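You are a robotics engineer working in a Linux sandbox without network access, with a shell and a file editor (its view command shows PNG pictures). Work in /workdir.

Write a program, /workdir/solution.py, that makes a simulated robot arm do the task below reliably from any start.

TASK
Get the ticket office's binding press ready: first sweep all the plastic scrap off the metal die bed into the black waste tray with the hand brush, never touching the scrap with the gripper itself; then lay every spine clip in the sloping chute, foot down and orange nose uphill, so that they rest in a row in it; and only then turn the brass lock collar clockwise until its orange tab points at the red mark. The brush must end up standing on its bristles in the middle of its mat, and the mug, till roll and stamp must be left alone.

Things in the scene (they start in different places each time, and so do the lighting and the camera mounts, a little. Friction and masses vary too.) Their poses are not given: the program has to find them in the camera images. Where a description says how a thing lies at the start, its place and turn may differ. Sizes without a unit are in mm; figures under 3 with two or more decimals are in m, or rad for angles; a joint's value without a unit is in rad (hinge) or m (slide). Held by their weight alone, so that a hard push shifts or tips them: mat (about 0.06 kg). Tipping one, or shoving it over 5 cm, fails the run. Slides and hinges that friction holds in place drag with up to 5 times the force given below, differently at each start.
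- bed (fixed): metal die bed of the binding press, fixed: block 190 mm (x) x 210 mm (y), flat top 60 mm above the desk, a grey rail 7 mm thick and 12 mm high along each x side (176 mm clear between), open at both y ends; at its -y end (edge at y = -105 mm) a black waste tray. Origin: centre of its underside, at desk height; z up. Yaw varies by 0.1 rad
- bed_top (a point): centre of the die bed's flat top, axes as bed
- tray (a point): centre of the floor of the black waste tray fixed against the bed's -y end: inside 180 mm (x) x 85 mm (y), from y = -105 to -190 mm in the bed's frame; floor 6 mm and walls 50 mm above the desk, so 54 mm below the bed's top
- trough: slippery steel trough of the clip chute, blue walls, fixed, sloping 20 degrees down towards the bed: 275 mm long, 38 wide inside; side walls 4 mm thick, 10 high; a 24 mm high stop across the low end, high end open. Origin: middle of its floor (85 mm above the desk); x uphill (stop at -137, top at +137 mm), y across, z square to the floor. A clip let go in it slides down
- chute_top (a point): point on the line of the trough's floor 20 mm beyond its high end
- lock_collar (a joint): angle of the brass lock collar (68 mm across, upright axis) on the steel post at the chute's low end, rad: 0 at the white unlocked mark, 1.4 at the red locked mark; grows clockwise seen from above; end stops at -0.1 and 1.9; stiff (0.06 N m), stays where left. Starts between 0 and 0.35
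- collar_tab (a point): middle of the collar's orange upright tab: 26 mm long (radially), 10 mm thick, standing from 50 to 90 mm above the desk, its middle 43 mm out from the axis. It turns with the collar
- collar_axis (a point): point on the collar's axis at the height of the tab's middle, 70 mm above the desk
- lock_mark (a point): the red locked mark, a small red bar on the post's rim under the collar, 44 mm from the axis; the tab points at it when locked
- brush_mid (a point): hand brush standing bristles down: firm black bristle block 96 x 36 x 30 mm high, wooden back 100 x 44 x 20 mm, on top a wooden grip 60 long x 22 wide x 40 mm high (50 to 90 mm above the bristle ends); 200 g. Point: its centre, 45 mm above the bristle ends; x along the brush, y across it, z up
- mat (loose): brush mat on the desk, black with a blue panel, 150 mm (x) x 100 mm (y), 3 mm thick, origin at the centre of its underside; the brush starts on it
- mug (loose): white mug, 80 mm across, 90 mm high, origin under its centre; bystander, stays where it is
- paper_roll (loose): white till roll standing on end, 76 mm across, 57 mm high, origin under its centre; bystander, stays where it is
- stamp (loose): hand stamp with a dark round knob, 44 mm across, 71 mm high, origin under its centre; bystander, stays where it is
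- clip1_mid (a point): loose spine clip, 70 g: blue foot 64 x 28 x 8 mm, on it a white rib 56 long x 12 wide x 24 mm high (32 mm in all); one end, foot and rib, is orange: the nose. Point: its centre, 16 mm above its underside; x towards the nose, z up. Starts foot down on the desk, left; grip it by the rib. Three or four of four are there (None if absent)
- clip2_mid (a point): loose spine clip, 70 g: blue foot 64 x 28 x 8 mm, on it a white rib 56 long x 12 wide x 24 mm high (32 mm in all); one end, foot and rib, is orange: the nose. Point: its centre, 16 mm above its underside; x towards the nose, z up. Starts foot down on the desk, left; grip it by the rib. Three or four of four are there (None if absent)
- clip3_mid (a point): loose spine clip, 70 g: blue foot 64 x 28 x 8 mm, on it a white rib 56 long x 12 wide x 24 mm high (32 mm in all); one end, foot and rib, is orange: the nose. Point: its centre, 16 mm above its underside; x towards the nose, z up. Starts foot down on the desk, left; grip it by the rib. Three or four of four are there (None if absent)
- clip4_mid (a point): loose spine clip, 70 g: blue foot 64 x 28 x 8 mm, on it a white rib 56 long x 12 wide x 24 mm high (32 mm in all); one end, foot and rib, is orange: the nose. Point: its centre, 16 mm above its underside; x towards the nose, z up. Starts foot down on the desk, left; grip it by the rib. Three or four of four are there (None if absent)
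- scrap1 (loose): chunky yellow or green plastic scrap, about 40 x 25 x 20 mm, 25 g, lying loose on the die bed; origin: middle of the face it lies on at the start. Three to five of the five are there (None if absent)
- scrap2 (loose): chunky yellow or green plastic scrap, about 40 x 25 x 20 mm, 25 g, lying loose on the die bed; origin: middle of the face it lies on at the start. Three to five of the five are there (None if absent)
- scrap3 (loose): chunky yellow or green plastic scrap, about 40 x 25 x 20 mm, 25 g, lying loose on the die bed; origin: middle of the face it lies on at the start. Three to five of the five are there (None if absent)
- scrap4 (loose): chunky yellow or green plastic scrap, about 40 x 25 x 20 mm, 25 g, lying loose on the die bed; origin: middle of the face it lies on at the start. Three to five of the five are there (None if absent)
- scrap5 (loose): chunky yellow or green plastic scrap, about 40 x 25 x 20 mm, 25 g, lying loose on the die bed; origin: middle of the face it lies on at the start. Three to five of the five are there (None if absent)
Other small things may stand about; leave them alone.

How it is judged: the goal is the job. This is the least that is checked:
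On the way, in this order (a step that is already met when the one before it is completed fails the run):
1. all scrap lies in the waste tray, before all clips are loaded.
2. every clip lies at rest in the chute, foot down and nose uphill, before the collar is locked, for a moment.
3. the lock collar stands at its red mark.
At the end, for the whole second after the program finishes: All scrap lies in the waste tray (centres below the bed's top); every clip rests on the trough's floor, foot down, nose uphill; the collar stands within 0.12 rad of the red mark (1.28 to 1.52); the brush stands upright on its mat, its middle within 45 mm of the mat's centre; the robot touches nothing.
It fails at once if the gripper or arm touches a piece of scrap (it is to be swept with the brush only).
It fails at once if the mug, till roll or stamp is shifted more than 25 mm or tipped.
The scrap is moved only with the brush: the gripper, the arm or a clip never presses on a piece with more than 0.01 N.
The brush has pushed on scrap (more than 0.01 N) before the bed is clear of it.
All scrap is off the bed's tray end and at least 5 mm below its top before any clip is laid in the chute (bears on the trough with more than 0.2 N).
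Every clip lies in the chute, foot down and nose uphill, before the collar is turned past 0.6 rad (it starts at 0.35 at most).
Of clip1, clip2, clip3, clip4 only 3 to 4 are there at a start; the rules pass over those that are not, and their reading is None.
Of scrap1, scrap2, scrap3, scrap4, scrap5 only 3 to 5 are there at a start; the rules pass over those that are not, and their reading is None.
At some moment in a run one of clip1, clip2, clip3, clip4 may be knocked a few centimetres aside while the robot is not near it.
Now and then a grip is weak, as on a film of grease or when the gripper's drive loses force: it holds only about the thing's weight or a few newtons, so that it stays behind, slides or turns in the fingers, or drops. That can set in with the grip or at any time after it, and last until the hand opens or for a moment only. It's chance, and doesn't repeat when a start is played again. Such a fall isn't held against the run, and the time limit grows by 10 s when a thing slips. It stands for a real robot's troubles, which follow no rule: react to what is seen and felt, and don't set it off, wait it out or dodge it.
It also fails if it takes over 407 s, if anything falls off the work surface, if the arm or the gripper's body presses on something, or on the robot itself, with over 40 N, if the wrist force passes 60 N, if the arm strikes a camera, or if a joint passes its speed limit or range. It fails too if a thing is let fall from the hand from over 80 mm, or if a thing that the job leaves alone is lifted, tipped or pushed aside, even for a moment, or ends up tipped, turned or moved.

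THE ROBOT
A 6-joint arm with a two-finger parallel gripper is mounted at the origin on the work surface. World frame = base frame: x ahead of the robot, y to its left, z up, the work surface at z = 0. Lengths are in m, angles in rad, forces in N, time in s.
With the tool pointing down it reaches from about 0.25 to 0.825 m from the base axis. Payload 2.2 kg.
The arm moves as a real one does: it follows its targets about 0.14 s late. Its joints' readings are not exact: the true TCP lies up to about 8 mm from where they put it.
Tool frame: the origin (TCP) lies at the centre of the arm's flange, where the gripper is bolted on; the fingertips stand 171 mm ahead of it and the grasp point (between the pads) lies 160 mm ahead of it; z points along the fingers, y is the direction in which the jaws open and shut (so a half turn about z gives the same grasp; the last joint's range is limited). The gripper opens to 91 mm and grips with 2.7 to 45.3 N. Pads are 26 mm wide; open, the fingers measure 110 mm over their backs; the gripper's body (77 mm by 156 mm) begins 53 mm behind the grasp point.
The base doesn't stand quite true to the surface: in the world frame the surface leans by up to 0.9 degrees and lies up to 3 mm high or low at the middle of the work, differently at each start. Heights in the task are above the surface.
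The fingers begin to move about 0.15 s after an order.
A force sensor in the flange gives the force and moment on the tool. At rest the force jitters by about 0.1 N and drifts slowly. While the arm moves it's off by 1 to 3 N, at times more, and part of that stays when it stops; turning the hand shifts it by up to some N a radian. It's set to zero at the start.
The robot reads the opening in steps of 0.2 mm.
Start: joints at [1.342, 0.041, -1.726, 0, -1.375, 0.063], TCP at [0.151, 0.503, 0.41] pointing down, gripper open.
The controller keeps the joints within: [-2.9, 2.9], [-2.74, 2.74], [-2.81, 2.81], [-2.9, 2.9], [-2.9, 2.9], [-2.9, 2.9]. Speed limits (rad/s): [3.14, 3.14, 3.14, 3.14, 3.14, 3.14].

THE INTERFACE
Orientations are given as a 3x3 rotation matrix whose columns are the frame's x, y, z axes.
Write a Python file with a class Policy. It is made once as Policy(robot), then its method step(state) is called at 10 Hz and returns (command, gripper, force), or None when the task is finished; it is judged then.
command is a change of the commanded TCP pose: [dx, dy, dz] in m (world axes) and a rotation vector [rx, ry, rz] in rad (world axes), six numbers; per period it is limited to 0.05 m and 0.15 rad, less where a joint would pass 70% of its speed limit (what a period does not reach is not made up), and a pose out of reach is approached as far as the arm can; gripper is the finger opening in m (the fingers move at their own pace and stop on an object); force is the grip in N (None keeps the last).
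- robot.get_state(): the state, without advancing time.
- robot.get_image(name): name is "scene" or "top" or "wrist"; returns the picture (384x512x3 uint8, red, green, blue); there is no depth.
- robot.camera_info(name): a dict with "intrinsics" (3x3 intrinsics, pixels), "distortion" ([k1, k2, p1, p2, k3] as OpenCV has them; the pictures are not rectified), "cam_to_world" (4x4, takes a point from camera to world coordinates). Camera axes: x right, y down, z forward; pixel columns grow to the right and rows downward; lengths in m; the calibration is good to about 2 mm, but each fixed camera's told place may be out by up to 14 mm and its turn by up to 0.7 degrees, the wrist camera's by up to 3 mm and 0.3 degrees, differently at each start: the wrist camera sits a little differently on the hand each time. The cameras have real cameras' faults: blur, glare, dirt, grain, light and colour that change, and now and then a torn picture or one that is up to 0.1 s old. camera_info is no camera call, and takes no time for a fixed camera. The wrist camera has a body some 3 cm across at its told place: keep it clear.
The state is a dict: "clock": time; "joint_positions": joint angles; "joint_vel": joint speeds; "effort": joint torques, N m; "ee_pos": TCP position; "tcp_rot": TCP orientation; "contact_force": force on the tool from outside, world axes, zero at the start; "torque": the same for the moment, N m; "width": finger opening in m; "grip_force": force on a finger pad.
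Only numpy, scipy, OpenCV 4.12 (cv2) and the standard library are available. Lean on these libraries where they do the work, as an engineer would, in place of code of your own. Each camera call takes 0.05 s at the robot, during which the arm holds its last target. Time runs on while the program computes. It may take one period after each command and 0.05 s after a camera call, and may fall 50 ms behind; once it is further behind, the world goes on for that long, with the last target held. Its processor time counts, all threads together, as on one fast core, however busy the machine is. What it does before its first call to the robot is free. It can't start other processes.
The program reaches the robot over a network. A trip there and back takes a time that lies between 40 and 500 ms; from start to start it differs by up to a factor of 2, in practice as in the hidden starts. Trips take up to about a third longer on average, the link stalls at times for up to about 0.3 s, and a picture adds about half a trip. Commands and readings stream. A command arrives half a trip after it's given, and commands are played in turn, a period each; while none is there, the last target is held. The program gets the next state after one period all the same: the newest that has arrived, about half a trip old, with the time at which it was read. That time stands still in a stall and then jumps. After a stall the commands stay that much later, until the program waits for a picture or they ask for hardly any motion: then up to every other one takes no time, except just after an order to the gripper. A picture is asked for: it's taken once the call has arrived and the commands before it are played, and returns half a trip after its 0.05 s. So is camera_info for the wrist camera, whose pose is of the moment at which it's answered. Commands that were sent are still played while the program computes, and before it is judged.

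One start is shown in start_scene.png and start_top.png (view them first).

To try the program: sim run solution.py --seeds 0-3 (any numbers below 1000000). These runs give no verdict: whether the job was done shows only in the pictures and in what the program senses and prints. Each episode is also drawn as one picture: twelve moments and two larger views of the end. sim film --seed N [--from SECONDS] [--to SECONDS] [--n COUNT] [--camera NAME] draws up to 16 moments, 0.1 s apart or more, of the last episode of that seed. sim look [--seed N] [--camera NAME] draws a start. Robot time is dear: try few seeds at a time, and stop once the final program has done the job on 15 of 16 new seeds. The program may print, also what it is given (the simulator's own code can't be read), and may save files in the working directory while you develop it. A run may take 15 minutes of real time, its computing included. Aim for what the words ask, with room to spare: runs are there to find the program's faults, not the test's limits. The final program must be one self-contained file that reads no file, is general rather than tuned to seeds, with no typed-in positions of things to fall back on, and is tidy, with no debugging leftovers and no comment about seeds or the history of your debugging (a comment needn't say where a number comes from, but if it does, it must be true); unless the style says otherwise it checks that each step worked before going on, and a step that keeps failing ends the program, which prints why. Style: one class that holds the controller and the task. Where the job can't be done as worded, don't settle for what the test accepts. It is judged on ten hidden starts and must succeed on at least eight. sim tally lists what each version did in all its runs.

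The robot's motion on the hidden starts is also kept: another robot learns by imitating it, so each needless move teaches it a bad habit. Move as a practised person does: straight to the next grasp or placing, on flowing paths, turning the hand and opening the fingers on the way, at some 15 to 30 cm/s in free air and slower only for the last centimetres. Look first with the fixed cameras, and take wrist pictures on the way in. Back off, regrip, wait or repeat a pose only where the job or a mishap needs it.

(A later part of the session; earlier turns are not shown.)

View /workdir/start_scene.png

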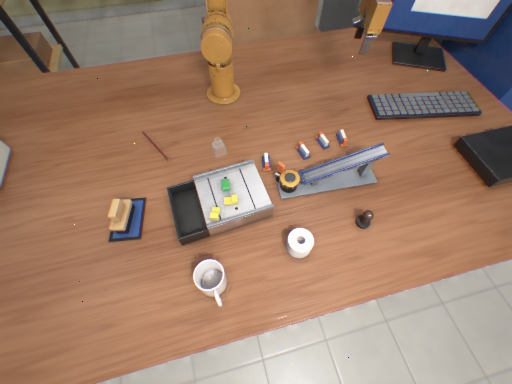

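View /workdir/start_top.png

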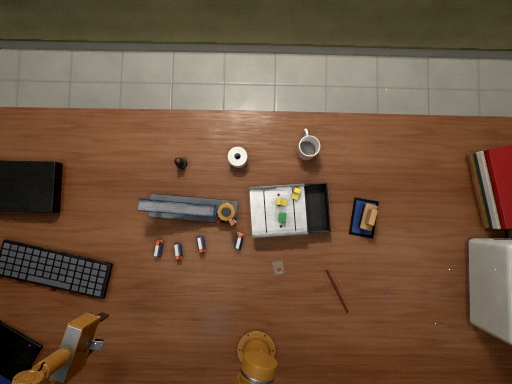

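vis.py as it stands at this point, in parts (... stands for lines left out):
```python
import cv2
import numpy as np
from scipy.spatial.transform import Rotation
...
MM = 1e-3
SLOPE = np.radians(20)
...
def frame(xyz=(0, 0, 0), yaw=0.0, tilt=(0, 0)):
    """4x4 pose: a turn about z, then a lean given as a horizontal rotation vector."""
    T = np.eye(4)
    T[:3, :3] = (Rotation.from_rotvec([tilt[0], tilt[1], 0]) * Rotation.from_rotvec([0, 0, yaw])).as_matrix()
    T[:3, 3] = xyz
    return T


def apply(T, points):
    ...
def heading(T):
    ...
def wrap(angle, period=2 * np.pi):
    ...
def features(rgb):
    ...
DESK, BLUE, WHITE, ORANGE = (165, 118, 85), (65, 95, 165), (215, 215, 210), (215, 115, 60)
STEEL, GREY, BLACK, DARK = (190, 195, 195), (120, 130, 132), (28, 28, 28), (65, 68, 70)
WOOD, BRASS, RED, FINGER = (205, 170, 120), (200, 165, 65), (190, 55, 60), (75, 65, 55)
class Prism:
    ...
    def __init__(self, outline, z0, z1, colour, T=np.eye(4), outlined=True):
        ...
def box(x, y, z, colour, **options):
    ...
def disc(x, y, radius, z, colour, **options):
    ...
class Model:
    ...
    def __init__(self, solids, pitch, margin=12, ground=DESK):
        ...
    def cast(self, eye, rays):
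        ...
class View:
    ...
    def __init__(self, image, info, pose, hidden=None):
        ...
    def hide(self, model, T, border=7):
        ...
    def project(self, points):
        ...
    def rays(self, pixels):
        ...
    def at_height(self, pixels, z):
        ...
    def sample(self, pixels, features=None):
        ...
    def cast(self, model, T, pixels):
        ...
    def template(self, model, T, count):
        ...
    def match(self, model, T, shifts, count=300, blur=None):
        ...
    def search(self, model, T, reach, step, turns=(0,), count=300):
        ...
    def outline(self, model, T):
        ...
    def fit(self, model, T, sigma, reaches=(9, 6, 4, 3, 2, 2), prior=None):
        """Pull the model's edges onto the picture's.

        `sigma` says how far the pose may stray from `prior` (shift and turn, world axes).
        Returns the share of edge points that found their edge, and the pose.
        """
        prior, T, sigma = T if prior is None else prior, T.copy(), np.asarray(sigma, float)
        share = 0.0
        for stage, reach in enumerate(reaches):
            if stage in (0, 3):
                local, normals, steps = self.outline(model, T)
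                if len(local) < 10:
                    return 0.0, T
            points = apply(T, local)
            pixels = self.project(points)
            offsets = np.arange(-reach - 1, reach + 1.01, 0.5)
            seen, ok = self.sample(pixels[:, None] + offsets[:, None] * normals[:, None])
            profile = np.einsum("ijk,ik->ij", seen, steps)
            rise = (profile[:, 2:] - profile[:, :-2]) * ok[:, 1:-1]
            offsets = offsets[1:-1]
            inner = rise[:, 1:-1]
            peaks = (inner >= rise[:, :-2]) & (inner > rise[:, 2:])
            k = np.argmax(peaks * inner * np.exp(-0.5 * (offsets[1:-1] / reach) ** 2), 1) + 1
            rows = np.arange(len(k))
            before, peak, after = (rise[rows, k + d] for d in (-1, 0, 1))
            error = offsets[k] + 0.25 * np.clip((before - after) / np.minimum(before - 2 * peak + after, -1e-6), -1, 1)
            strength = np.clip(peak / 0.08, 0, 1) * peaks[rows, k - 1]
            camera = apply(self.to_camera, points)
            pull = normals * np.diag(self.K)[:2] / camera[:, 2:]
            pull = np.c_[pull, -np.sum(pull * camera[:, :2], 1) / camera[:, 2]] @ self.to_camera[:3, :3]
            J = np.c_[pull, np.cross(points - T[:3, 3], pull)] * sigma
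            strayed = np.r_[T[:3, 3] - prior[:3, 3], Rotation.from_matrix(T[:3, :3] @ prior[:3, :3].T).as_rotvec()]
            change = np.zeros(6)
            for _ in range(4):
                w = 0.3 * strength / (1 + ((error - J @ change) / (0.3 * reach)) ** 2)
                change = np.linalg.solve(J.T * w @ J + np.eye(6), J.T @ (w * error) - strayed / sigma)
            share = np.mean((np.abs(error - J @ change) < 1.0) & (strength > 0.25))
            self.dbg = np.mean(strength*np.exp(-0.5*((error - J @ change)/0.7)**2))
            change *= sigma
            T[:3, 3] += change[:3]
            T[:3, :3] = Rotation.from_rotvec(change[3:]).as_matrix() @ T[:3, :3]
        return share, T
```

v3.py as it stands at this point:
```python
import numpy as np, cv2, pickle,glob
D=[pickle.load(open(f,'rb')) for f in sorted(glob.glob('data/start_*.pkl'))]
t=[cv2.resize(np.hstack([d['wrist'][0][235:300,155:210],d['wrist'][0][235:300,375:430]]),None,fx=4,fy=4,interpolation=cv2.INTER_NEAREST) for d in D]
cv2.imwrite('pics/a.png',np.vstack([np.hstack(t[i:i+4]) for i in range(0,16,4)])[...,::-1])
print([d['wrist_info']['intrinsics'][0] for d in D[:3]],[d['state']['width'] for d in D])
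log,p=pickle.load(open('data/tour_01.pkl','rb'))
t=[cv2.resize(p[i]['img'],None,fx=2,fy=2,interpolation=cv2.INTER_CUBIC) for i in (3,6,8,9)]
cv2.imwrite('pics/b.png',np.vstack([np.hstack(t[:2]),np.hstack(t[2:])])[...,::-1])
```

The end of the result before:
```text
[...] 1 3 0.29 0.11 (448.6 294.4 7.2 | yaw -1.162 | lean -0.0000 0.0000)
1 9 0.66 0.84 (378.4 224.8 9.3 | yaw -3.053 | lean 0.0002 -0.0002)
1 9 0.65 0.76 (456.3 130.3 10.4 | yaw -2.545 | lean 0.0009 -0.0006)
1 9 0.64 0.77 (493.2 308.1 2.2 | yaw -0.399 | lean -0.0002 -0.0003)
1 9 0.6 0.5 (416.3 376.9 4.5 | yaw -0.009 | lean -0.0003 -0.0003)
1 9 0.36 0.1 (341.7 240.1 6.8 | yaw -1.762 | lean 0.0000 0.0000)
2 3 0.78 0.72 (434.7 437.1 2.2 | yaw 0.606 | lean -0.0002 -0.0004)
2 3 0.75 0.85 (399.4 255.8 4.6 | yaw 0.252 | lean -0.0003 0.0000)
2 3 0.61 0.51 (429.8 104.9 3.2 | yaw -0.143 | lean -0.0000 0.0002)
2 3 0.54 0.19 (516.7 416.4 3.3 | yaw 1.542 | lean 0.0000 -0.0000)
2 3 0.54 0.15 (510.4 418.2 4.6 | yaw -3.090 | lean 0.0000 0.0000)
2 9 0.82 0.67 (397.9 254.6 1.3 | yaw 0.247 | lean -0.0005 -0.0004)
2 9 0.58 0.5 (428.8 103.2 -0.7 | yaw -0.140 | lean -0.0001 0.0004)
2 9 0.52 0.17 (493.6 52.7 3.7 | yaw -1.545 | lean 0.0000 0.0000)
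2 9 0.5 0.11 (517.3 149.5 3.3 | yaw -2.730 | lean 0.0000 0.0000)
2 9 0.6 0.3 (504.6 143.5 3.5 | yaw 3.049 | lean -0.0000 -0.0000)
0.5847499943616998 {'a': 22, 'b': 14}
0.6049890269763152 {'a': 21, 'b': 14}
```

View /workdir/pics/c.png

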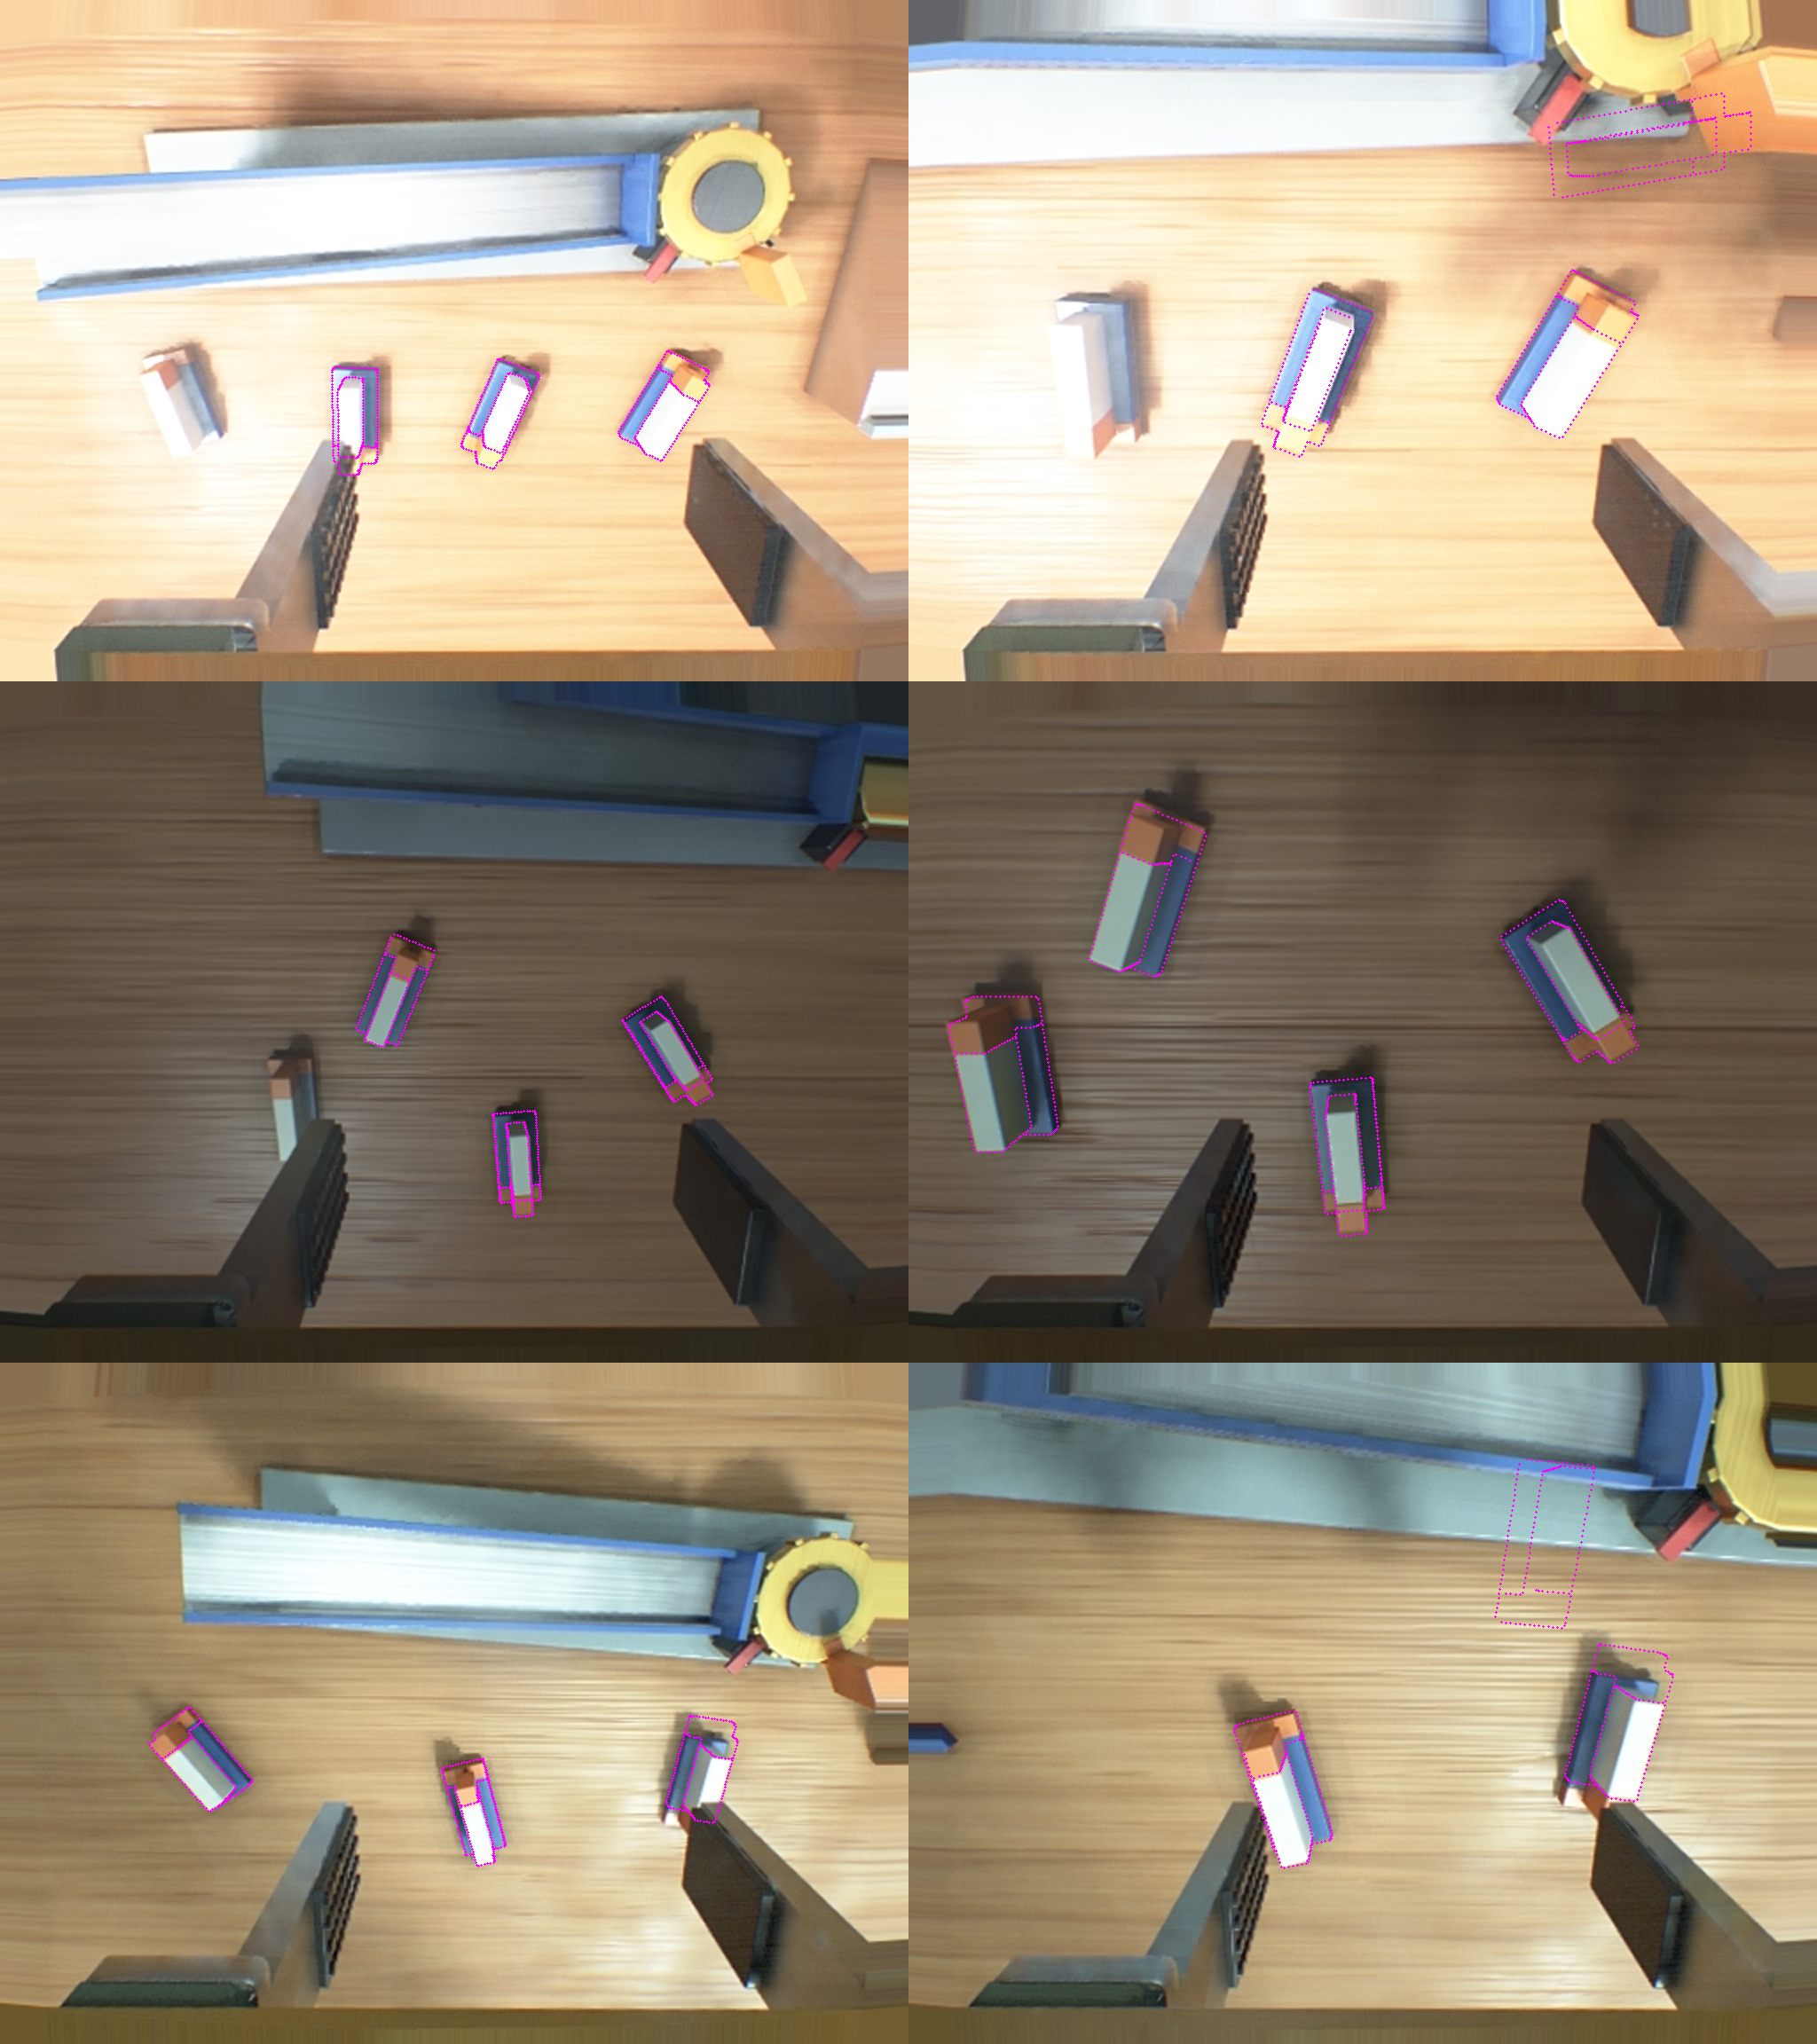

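```bash
cd /workdir; cat > p1_vision.py <<'E'
"""Binding-press job: sweep the die bed, load the clip chute, lock the collar.

Every thing is described by a few coloured solids. A colour correlation finds it roughly in a
picture, and fitting its edges gives its pose. The fixed cameras say where to go; wrist pictures
taken on the way in give the millimetres. The task is a generator that yields once per period.
"""
from types import SimpleNamespace

import cv2
import numpy as np
from scipy.ndimage import convolve1d, maximum_filter
from scipy.spatial.transform import Rotation

cv2.setNumThreads(1)

MM = 1e-3
PERIOD = 0.1
GRASP = 160 * MM                        # from the flange to the grasp point
DOWN = np.diag([1.0, -1.0, -1.0, 1.0])  # the tool's axes in an upright frame
UP = np.array([0.0, 0.0, 1.0])


# ------------------------------------------------------------------ poses

def frame(xyz=(0, 0, 0), yaw=0.0, tilt=(0, 0)):
    """4x4 pose: a turn about z, then a lean given as a horizontal rotation vector."""
    T = np.eye(4)
    T[:3, :3] = (Rotation.from_rotvec([tilt[0], tilt[1], 0]) * Rotation.from_rotvec([0, 0, yaw])).as_matrix()
    T[:3, 3] = xyz
    return T


def shift(x=0.0, y=0.0, z=0.0):
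    T = np.eye(4)
    T[:3, 3] = x, y, z
    return T


def apply(T, points):
    return np.asarray(points) @ T[:3, :3].T + T[:3, 3]


def relative(base, T):
    return np.linalg.inv(base) @ T


def heading(T):
    return np.arctan2(T[1, 0], T[0, 0])


def wrap(angle, period=2 * np.pi):
    return (angle + period / 2) % period - period / 2


def coordinates(T):
    """The arguments of frame() that give T, with the yaw within half a turn of the arm's direction."""
    axis = np.cross(UP, T[:3, 2])
    tilt = axis[:2] / max(np.linalg.norm(axis), 1e-9) * np.arccos(np.clip(T[2, 2], -1, 1))
    azimuth = np.arctan2(T[1, 3], T[0, 3])
    return np.r_[T[:3, 3], azimuth + wrap(heading(relative(frame(tilt=tilt), T)) - azimuth), tilt]


def facing(T, yaw):
    """T, or T turned half round about its z axis: whichever points nearer to `yaw`."""
    return T if abs(wrap(heading(T) - yaw)) <= np.pi / 2 else T @ frame(yaw=np.pi)


# ------------------------------------------------------------------ models (sizes in mm)

def features(rgb):
    """Brightness, blueness and greenness, scaled so that their contrasts change little with exposure."""
    r, g, b = np.moveaxis(np.asarray(rgb, np.float32), -1, 0)
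    level = (r + g + b) / 3 + 20
    return np.stack([0.6 * np.log(level), (b - r) / level, 1.5 * (g - (r + b) / 2) / level], -1)


DESK, BLUE, WHITE, ORANGE = (165, 118, 85), (65, 95, 165), (215, 215, 210), (215, 115, 60)
STEEL, GREY, DARK, BLACK = (190, 195, 195), (120, 130, 132), (65, 68, 70), (28, 28, 28)
WOOD, BRASS, RED, RUBBER = (205, 170, 120), (200, 165, 65), (190, 55, 60), (75, 65, 55)


def prism(outline, z, colour, T=np.eye(4), edged=True):
    """Convex solid: a counter-clockwise outline raised between two heights and placed by T."""
    outline = np.asarray(outline, float) * MM
    n = len(outline)
    low, high = (apply(T, np.c_[outline, np.full(n, level * MM)]) for level in z)
    side = np.roll(outline, -1, 0) - outline
    normals = np.r_[np.c_[side[:, 1], -side[:, 0], np.zeros(n)], [-UP, UP]] @ T[:3, :3].T
    edges = [*zip(high, np.roll(high, -1, 0)), *zip(low, np.roll(low, -1, 0)), *(zip(low, high) if n == 4 else ())]
    return SimpleNamespace(normals=normals, offsets=np.sum(normals * np.r_[low, low[:1], high[:1]], 1),
                           corners=np.r_[low, high], edges=edges if edged else [], colour=features(colour))


def box(x, y, z, colour, **options):
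    """Box between the given bounds; a single number stands for plus and minus that number."""
    (x0, x1), (y0, y1) = ((-v, v) if np.isscalar(v) else sorted(v) for v in (x, y))
    return prism([(x0, y0), (x1, y0), (x1, y1), (x0, y1)], z, colour, **options)


def disc(radius, z, colour, **options):
    angles = np.linspace(0, 2 * np.pi, 20, endpoint=False)
    return prism(radius * np.c_[np.cos(angles), np.sin(angles)], z, colour, **options)


def model(solids, pitch, margin=12, ground=DESK):
    """Solids with edge points `pitch` apart, seen with `margin` of plain ground around them."""
    points, tangents = [], []
    for a, b in (edge for solid in solids for edge in solid.edges):
        length = np.linalg.norm(b - a)
        n = round(length / (pitch * MM))
        points += [a + (b - a) * (i + 0.5) / n for i in range(n)]
        tangents += [(b - a) / length] * n
    return SimpleNamespace(solids=solids, points=np.array(points), tangents=np.array(tangents), margin=margin * MM,
                           corners=np.concatenate([solid.corners for solid in solids]),
                           colours=np.array([solid.colour for solid in solids] + [features(ground)]))


def brush_solids(**options):
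    return [box(48, 18, (0, 30), BLACK, **options), box(50, 22, (30, 50), WOOD, **options),
            box(30, 11, (50, 90), WOOD, **options)]


def clip_solids(**options):
    return [box((-32, 21), 14, (0, 8), BLUE, **options), box((21, 32), 14, (0, 8), ORANGE, **options),
            box((-28, 14), 6, (8, 32), WHITE, **options), box((14, 28), 6, (8, 32), ORANGE, **options)]


def hand_model(opening):
    """The fingers and what else of the gripper the wrist camera sees, in the tool frame."""
    across = np.eye(4)[[2, 0, 1, 3]]
    h = opening / MM / 2
    solids = [box(38.5, 78, (60, 92), RUBBER, edged=False)]
    for T in (np.eye(4), frame(yaw=np.pi)):
        solids += [prism([(h + 3.7, 125), (h + 10.7, 125), (h + 9.3, 170.5), (h + 3.7, 170.5)], (-12.5, 12.5),
                         RUBBER, T=T @ across),
                   box(11.5, (h + 1, h + 3.7), (135, 170), RUBBER, T=T),
                   box(15, (h + 3, h + 45), (92, 125), RUBBER, T=T, edged=False)]
    return model(solids, 2)


# The chute's frame lies on the desk under the trough's middle, x towards its high end.
TROUGH = frame((0, 0, 85 * MM), tilt=(0, -np.radians(20)))
POST = shift(x=-176.5 * MM)
LOCKED = np.radians(54.8)               # direction of the red mark in the chute's frame
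ON_MAT = shift(z=3 * MM)
BED_TOP, BED_EDGE, CLIP_LENGTH = 60 * MM, -105 * MM, 64 * MM

BED = model([box(88, 105, (0, 60), STEEL), box(94, (-194, -190), (0, 50), BLACK),
             box(94, (-194, -105), (0, 6), BLACK, edged=False),
             *(box((88 * s, 95 * s), 105, (0, 72), GREY) for s in (-1, 1)),
             *(box((90 * s, 94 * s), (-190, -105), (0, 50), BLACK) for s in (-1, 1)),
             *(box(80, (y - 2, y + 2), (60, 60.1), DARK) for y in (50, -60)),
             *(box((x - 4.5, x + 4.5), (-9.5, -0.5), (60, 60.1), DARK) for x in (-60, -20, 20, 60))], 6)
CHUTE_SOLIDS = [box(137.5, 19, (-2, 0), STEEL, T=TROUGH), box((-143, -137.5), 23, (-2, 24), BLUE, T=TROUGH),
                *(box(137.5, (19 * s, 23 * s), (-2, 10), BLUE, T=TROUGH) for s in (-1, 1)),
                box((-214, 134), 45, (0, 6), GREY), disc(32, (6, 48), DARK, T=POST, edged=False),
                disc(33.5, (49, 63), BRASS, T=POST), disc(18, (63, 63.3), DARK, T=POST)]
CHUTE = model(CHUTE_SOLIDS, 4)
TAB = model([box((30, 56), 5, (50, 90), ORANGE), disc(33.5, (49, 63), BRASS, edged=False),
             disc(18, (63, 63.3), DARK, edged=False)], 2, margin=6)
MAT_SOLIDS = [box(75, 50, (0, 3), BLACK), box(65, 40, (3, 3.2), BLUE)]
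MAT = model(MAT_SOLIDS, 4)
MAT_WITH_BRUSH = model(MAT_SOLIDS + brush_solids(T=ON_MAT, edged=False), 4)
BRUSH = model(brush_solids(), 2, margin=10, ground=(55, 75, 125))
CLIP = model(clip_solids(), 2, margin=8)
LOADED_CLIP = model(clip_solids(), 2, margin=2, ground=GREY)


# ------------------------------------------------------------------ vision

def make_view(image, info, pose):
    """An undistorted picture, as colour features, with its camera's pose."""
    K = np.asarray(info["intrinsics"], float)
    maps = cv2.initUndistortRectifyMap(K, np.asarray(info["distortion"], float), None, K,
                                       image.shape[1::-1], cv2.CV_32FC1)
    rgb = cv2.remap(image, *maps, cv2.INTER_LINEAR, borderMode=cv2.BORDER_REPLICATE)
    return SimpleNamespace(K=K, pose=pose, eye=pose[:3, 3], to_camera=np.linalg.inv(pose), rgb=rgb,
                           features=features(cv2.GaussianBlur(rgb.astype(np.float32), (0, 0), 0.7)),
                           valid=cv2.remap(np.ones(image.shape[:2], np.uint8), *maps, cv2.INTER_NEAREST))


def without(view, thing, T, border=5):
    """The view less the part that a thing at T covers."""
    covered = np.zeros_like(view.valid)
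    for solid in thing.solids:
        corners = np.clip(project(view, apply(T, solid.corners)), -5000, 5000)
        cv2.fillConvexPoly(covered, cv2.convexHull(corners.round().astype(np.int32)), 1)
    covered = cv2.dilate(covered, np.ones((border, border), np.uint8))
    return SimpleNamespace(**{**vars(view), "valid": view.valid * (1 - covered)})


def project(view, points):
    p = apply(view.to_camera, points) @ view.K.T
    return p[..., :2] / np.maximum(p[..., 2:], 1e-3)


def rays(view, pixels):
    return np.c_[pixels, np.ones(len(pixels))] @ (view.pose[:3, :3] @ np.linalg.inv(view.K)).T


def pixels_per_metre(view, T):
    return view.K[0, 0] / np.linalg.norm(T[:3, 3] - view.eye)


def sample(view, pixels, source=None):
    """The features at a 2-D array of pixels, and which of these pixels are usable."""
    pixels = pixels.astype(np.float32)
    source = view.features if source is None else source
    return (cv2.remap(source, pixels, None, cv2.INTER_LINEAR, borderMode=cv2.BORDER_REPLICATE),
            cv2.remap(view.valid, pixels, None, cv2.INTER_NEAREST) > 0)


def plan_view(view, T, xs, ys):
    """A grid of points in the xy plane of T, with the features seen there and which are usable."""
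    points = np.stack(np.meshgrid(xs, ys, [0.0]), -1)[:, :, 0]
    return points, *sample(view, project(view, apply(T, points)))


def cast(view, thing, T, directions):
    """The nearest solid (-1 for none) along each ray from the camera, and how many ray lengths away it is."""
    eye, directions = apply(np.linalg.inv(T), view.eye), directions @ T[:3, :3]
    hit, depth = np.full(len(directions), -1), np.full(len(directions), np.inf)
    for i, solid in enumerate(thing.solids):
        slope = solid.normals @ directions.T + 1e-15
        t = (solid.offsets - solid.normals @ eye)[:, None] / slope
        enter = np.where(slope < 0, t, 0).max(0)
        nearer = (enter < np.where(slope > 0, t, np.inf).min(0)) & (enter < depth)
        hit[nearer], depth[nearer] = i, enter[nearer]
    return hit, depth


def correlate(view, thing, T, shifts=((0, 0, 0),), count=300, source=None):
    """Colour correlation of the picture with the thing at T, moved by each of `shifts`."""
    corners = apply(T, thing.corners)
    centre, size, angle = cv2.minAreaRect(project(view, corners).astype(np.float32))
    i = np.arange(count)
    spread = np.c_[(i + 0.5) / count, i * 0.618034 % 1] - 0.5
    spread *= np.array(size) + 2 * thing.margin * pixels_per_metre(view, T)
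    directions = rays(view, centre + spread @ frame(yaw=np.radians(angle))[:2, :2].T)
    hit, depth = cast(view, thing, T, directions)
    depth = np.where(hit < 0, (corners[:, 2].min() - view.eye[2]) / directions[:, 2], depth)
    expected = thing.colours[hit]

    A = view.K @ view.to_camera[:3, :3]
    p = np.float32(A @ (directions.T * depth))[:, None] + np.float32(A @ np.transpose(shifts))[:, :, None]
    seen, usable = sample(view, np.dstack([p[0] / p[2], p[1] / p[2]]), source)
    weight = usable.astype(np.float32)
    n = weight.sum(1) + 1e-6
    seen *= weight[..., None]
    flat = seen.reshape(len(n), -1)
    mean_seen, mean_expected = np.ones(count, np.float32) @ seen / n[:, None], weight @ expected / n[:, None]
    cross = flat @ expected.ravel() / n - np.sum(mean_seen * mean_expected, 1)
    var_seen = np.einsum("ij,ij->i", flat, flat) / n - np.sum(mean_seen ** 2, 1)
    var_expected = weight @ np.sum(expected ** 2, 1) / n - np.sum(mean_expected ** 2, 1)
    score = cross / np.sqrt((np.abs(var_seen) + 0.003) * np.maximum(var_expected, 1e-3))
    return score * np.minimum(1, 2 * n / count)


def search(view, thing, T, reach, step, turns=(0,), count=300):
    """The best correlation and its pose within `reach` (x, y) of T, trying the given turns about the vertical."""
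    xs, ys = (np.arange(-int(r / step), int(r / step) + 1) * step for r in np.broadcast_to(reach, 2))
    shifts = np.stack(np.meshgrid(xs, ys, [0.0]), -1).reshape(-1, 3)
    blurred = cv2.GaussianBlur(view.features, (0, 0), 0.35 * step * pixels_per_metre(view, T))
    best = (-1.0, T)
    for turn in turns:
        turned = T.copy()
        turned[:3, :3] = frame(yaw=turn)[:3, :3] @ T[:3, :3]
        scores = correlate(view, thing, turned, shifts, count, blurred)
        if scores.max() > best[0]:
            best = (scores.max(), shift(*shifts[scores.argmax()]) @ turned)
    return best


def outline(view, thing, T):
    """The thing's visible edge points between two colours, their image normals and their colour steps."""
    points = apply(T, thing.points)
    pixels = project(view, points)
    along = project(view, points + MM * thing.tangents @ T[:3, :3].T) - pixels
    length = np.linalg.norm(along, axis=1)
    normals = along[:, ::-1] * (1, -1) / (length[:, None] + 1e-9)
    visible = (cast(view, thing, T, points - view.eye)[1] > 0.998) & sample(view, pixels[None])[1][0]
    visible &= length > 0.3 * np.median(length)
    pixels, normals = pixels[visible], normals[visible]
    sides = cast(view, thing, T, rays(view, np.r_[pixels + 0.8 * normals, pixels - 0.8 * normals]))[0]
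    steps = np.subtract(*thing.colours[sides.reshape(2, -1)])
    size = np.linalg.norm(steps, axis=1)
    real = size > 0.1
    return thing.points[visible][real], normals[real], steps[real] / size[real, None]


def nearest_edges(view, pixels, normals, steps, reach):
    """How far along each normal the expected colour step lies, in pixels, and how clear it is (0 to 1)."""
    offsets = np.arange(-reach - 1, reach + 1.01, 0.5)
    seen, usable = sample(view, pixels[:, None] + offsets[:, None] * normals[:, None])
    profile = np.einsum("ijk,ik->ij", seen, steps)
    rise = (profile[:, 2:] - profile[:, :-2]) * usable[:, 1:-1]
    before, here, after, offsets = rise[:, :-2], rise[:, 1:-1], rise[:, 2:], offsets[2:-2]
    peaks = here * ((here >= before) & (here > after))
    best = np.arange(len(pixels)), np.argmax(peaks * np.exp(-0.5 * (offsets / reach) ** 2), 1)
    fraction = (before - after)[best] / np.minimum((before - 2 * here + after)[best], -1e-6)
    return offsets[best[1]] + 0.25 * np.clip(fraction, -1, 1), np.clip(peaks[best] / 0.08, 0, 1)


def fit(view, thing, T, freedom, prior=None, reaches=(9, 6, 4, 3, 2, 2)):
    """Pull the thing's edges onto the picture's; return the share of them that agree, and the pose.

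    `freedom` is how far the pose may be expected to lie from `prior`: shift and turn, in world axes.
    """
    prior, T, freedom = T if prior is None else prior, T.copy(), np.asarray(freedom, float)
    for stage, reach in enumerate(reaches):
        if stage % 3 == 0:
            local, normals, steps = outline(view, thing, T)
            if len(local) < 15:
                return 0.0, T
        points = apply(T, local)
        error, clarity = nearest_edges(view, project(view, points), normals, steps, reach)
        camera = apply(view.to_camera, points)
        pull = normals * np.diag(view.K)[:2] / camera[:, 2:]
        pull = np.c_[pull, -np.sum(pull * camera[:, :2], 1) / camera[:, 2]] @ view.to_camera[:3, :3]
        J = np.c_[pull, np.cross(points - T[:3, 3], pull)] * freedom
        strayed = np.r_[T[:3, 3] - prior[:3, 3], Rotation.from_matrix(T[:3, :3] @ prior[:3, :3].T).as_rotvec()]
        change = np.zeros(6)
        for _ in range(4):
            weight = 0.3 * clarity / (1 + ((error - J @ change) / (0.3 * reach)) ** 2)
            change = np.linalg.solve(J.T * weight @ J + np.eye(6), J.T @ (weight * error) - strayed / freedom)
        share = np.mean((np.abs(error - J @ change) < 1) & (clarity > 0.25))
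        T[:3, 3] += (change * freedom)[:3]
        T[:3, :3] = Rotation.from_rotvec((change * freedom)[3:]).as_matrix() @ T[:3, :3]
    return share, T


def best_of(results):
    return max(results, key=lambda result: result[0])


def spot(views, thing, T, reach, step, turns):
    """Rough pose of a thing within `reach` of T: the place on which the fixed cameras agree best."""
    options = []
    for view in views:
        guess = search(view, thing, T, reach, step, count=200)[1]
        scores, poses = zip(*(search(v, thing, guess, 30 * MM, 6 * MM, turns, 200) for v in views))
        mean = np.average([coordinates(pose) for pose in poses], 0, np.maximum(scores, 0.01) ** 4)
        options.append((np.mean(scores), frame(mean[:3], mean[3])))
    return best_of(options)


def measure(view, thing, T, turns):
    """Exact pose of a large thing on the desk that the fixed cameras put at T."""
    rough = search(view, thing, T, 40 * MM, 5 * MM, turns)[1]
    return best_of(fit(view, thing, shift(z=z) @ rough, (0.02, 0.02, 0.01, 0.008, 0.008, 0.1), prior=rough)
                   for z in (-8 * MM, 0, 8 * MM))


def find_clip(view, T, reach):
    """The best upright clip within `reach` of T, whose height is that of the desk."""
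    rough = search(view, CLIP, T, reach, 4 * MM, np.arange(20) * np.pi / 10, 150)[1]
    options = []
    for start in (rough, rough @ shift(x=-11 * MM) @ frame(yaw=np.pi)):
        start = search(view, CLIP, start, 8 * MM, 2 * MM, (-0.1, 0, 0.1), 200)[1]
        share, pose = fit(view, CLIP, start, (0.01, 0.01, 0.002, 0.003, 0.003, 0.2), reaches=(5, 3, 3, 2, 2))
        options.append((0.6 * share + 0.4 * correlate(view, CLIP, pose)[0], pose))
    return best_of(options)


def clip_places(view, chute):
    """Places on the desk about the chute where something of a clip's size and colours lies, clearest first."""
    step = 3 * MM
    points, seen, usable = plan_view(without(view, CHUTE, chute, 9), chute @ shift(z=15 * MM),
                                     np.arange(-0.24, 0.32, step), np.arange(-0.15, 0.33, step))
    if not usable.any():
        return []
    blue = np.where(usable, seen[..., 1] - np.median(seen[..., 1][usable]), 0)
    blob = cv2.GaussianBlur(blue, (0, 0), 10 * MM / step) - cv2.GaussianBlur(blue, (0, 0), 30 * MM / step)
    peaks = (blob == maximum_filter(blob, 13)) & (blob > 0.08) & usable
    return [chute @ shift(*point) for point in points[peaks][np.argsort(-blob[peaks])]]


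def find_scrap(view, bed):
    """Points (x, y in the bed's frame) of yellow or green patches on the bed, and how much of it is in view."""
    step = 2 * MM
    points, seen, usable = plan_view(view, bed @ shift(z=BED_TOP + 5 * MM),
                                     np.arange(-0.084, 0.085, step), np.arange(BED_EDGE, -BED_EDGE, step))
    if not usable.any():
        return np.zeros((0, 2)), 0.0
    coloured = usable & (seen[..., 2] - np.percentile(seen[..., 2][usable], 30) > 0.15)
    coloured = cv2.morphologyEx(coloured.astype(np.uint8), cv2.MORPH_OPEN, np.ones((4, 4), np.uint8))
    return points[coloured > 0][:, :2], usable.mean()


def find_tab(view, chute):
    """Agreement of the tab's edges, and the tab's direction in the chute's frame."""
    post = chute @ POST
    angles = LOCKED + np.arange(-0.55, 1.6, 0.05)
    scores = np.array([correlate(view, TAB, post @ frame(yaw=angle), count=400)[0] for angle in angles])
    share, tab = best_of(fit(view, TAB, post @ frame(yaw=angle), (3e-4, 3e-4, 3e-4, 1e-3, 1e-3, 0.2), reaches=(5, 3, 2))
                         for angle in angles[np.argsort(-scores)[:6]])
    return share, heading(relative(post, tab))
E
cat > devlib.py <<'E'
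import pickle,glob,time,numpy as np,cv2
exec(open('/workdir/p1_vision.py').read())
np.set_printoptions(precision=3,suppress=True,linewidth=170)
def overlay(v,ms,s=2):
    im=cv2.resize(v.rgb,None,fx=s,fy=s,interpolation=cv2.INTER_CUBIC)
    im[cv2.resize(v.valid,None,fx=s,fy=s)==0]//=2
    for m,T in ms:
        l,n,st=outline(v,m,T)
        for p in project(v,apply(T,l)): cv2.circle(im,tuple(((p+.5)*s-.5).round().astype(int).tolist()),s//2,(255,0,255),-1)
    return im
def grid(ims,n,name):
    ims=list(ims)+[ims[0]*0]*(-len(ims)%n)
    cv2.imwrite('/workdir/pics/'+name+'.png',np.vstack([np.hstack(ims[i:i+n]) for i in range(0,len(ims),n)])[...,::-1])
def show(T): return '(%.1f %.1f %.1f | yaw %.3f | lean %.3f %.3f)'%(*T[:3,3]*1e3,heading(T),T[0,2],T[1,2])
E
cat > t4.py <<'E'
from devlib import *
D=[pickle.load(open(f,'rb')) for f in sorted(glob.glob('data/start_*.pkl'))];ims=[]
for d in D:
    t=time.time()
    V=[make_view(d[c][0],d[c+'_info'],d[c+'_info']['cam_to_world']) for c in('top','scene')]
    sb,B=spot(V,BED,shift(.54),(.28,.6),.015,(-.1,0,.1))
    V2=[without(v,BED,B) for v in V]
    sc,C=spot(V2,CHUTE,frame((B@shift(y=.4))[:3,3],np.pi/2),(.2,.2),.01,(-.1,0,.1))
    sm,M=spot([without(v,CHUTE,C) for v in V2],MAT_WITH_BRUSH,shift(.54,B[1,3]-.35),(.28,.25),.01,(-.25,0,.25))
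    print('%.2f %.2f %.2f'%(sb,sc,sm),show(B)[:34],show(C)[:34],show(M)[:34],round(time.time()-t,2),[len(clip_places(v,search(v,CHUTE,C,.03,.004)[1])) for v in V2])
    ims.append(overlay(V[0],[(BED,B),(CHUTE,C),(MAT,M)],1)[140:290,110:410])
grid([cv2.resize(i,None,fx=1.6,fy=1.6) for i in ims],4,'a')
E
python3 t4.py
```

View /workdir/pics/a.png

```text
0.77 0.65 0.73 (513.6 -78.0 0.0 | yaw -0.100 | le (556.9 310.0 0.0 | yaw 1.571 | lea (532.9 -371.7 0.0 | yaw -0.250 | l 0.34 [8, 8]
0.75 0.72 0.81 (587.4 -133.2 0.0 | yaw 0.100 | le (617.0 212.1 0.0 | yaw 1.571 | lea (543.1 -433.0 0.0 | yaw -0.000 | l 0.32 [6, 6]
0.76 0.76 0.83 (558.9 -156.9 0.0 | yaw -0.072 | l (603.4 225.5 0.0 | yaw 1.471 | lea (439.0 -423.0 0.0 | yaw -0.250 | l 0.27 [7, 6]
0.80 0.73 0.79 (503.4 -70.1 0.0 | yaw 0.000 | lea (547.5 297.9 0.0 | yaw 1.471 | lea (507.2 -408.6 0.0 | yaw 0.000 | le 0.27 [4, 6]
0.76 0.75 0.76 (573.0 -148.5 0.0 | yaw -0.062 | l (588.8 214.7 0.0 | yaw 1.471 | lea (539.4 -442.4 0.0 | yaw -0.250 | l 0.23 [9, 7]
0.72 0.67 0.74 (531.0 -66.8 0.0 | yaw 0.000 | lea (534.6 283.2 0.0 | yaw 1.471 | lea (496.2 -409.0 0.0 | yaw -0.250 | l 0.33 [3, 7]
0.77 0.71 0.69 (561.0 -111.4 0.0 | yaw 0.000 | le (607.8 265.3 0.0 | yaw 1.571 | lea (487.2 -428.2 0.0 | yaw 0.000 | le 0.29 [6, 6]
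0.75 0.72 0.83 (574.6 -130.1 0.0 | yaw -0.100 | l (587.9 237.3 0.0 | yaw 1.671 | lea (533.5 -413.6 0.0 | yaw -0.000 | l 0.29 [5, 5]
0.69 0.74 0.61 (518.8 -103.4 0.0 | yaw 0.000 | le (584.7 246.6 0.0 | yaw 1.571 | lea (490.7 -386.7 0.0 | yaw -0.000 | l 0.26 [6, 7]
0.77 0.67 0.72 (557.8 -80.4 0.0 | yaw 0.100 | lea (586.0 301.6 0.0 | yaw 1.671 | lea (493.5 -442.9 0.0 | yaw -0.250 | l 0.26 [7, 9]
0.77 0.67 0.76 (588.8 -106.7 0.0 | yaw -0.100 | l (595.5 260.9 0.0 | yaw 1.671 | lea (483.3 -409.4 0.0 | yaw -0.112 | l 0.23 [5, 5]
0.68 0.73 0.71 (501.0 -131.8 0.0 | yaw -0.077 | l (548.2 240.6 0.0 | yaw 1.471 | lea (483.2 -411.0 0.0 | yaw -0.000 | l 0.28 [5, 6]
0.79 0.75 0.71 (555.0 -110.1 0.0 | yaw -0.058 | l (601.6 232.2 0.0 | yaw 1.471 | lea (533.7 -417.5 0.0 | yaw -0.000 | l 0.29 [7, 7]
0.76 0.67 0.76 (540.5 -77.3 0.0 | yaw -0.062 | le (530.1 289.6 0.0 | yaw 1.471 | lea (545.1 -398.5 0.0 | yaw 0.115 | le 0.31 [5, 4]
0.69 0.71 0.84 (522.9 -129.0 0.0 | yaw 0.100 | le (542.9 245.2 0.0 | yaw 1.571 | lea (496.0 -439.0 0.0 | yaw -0.250 | l 0.28 [5, 5]
0.74 0.73 0.66 (545.6 -110.6 0.0 | yaw -0.100 | l (565.5 231.6 0.0 | yaw 1.571 | lea (487.7 -394.6 0.0 | yaw 0.250 | le 0.28 [4, 5]
```

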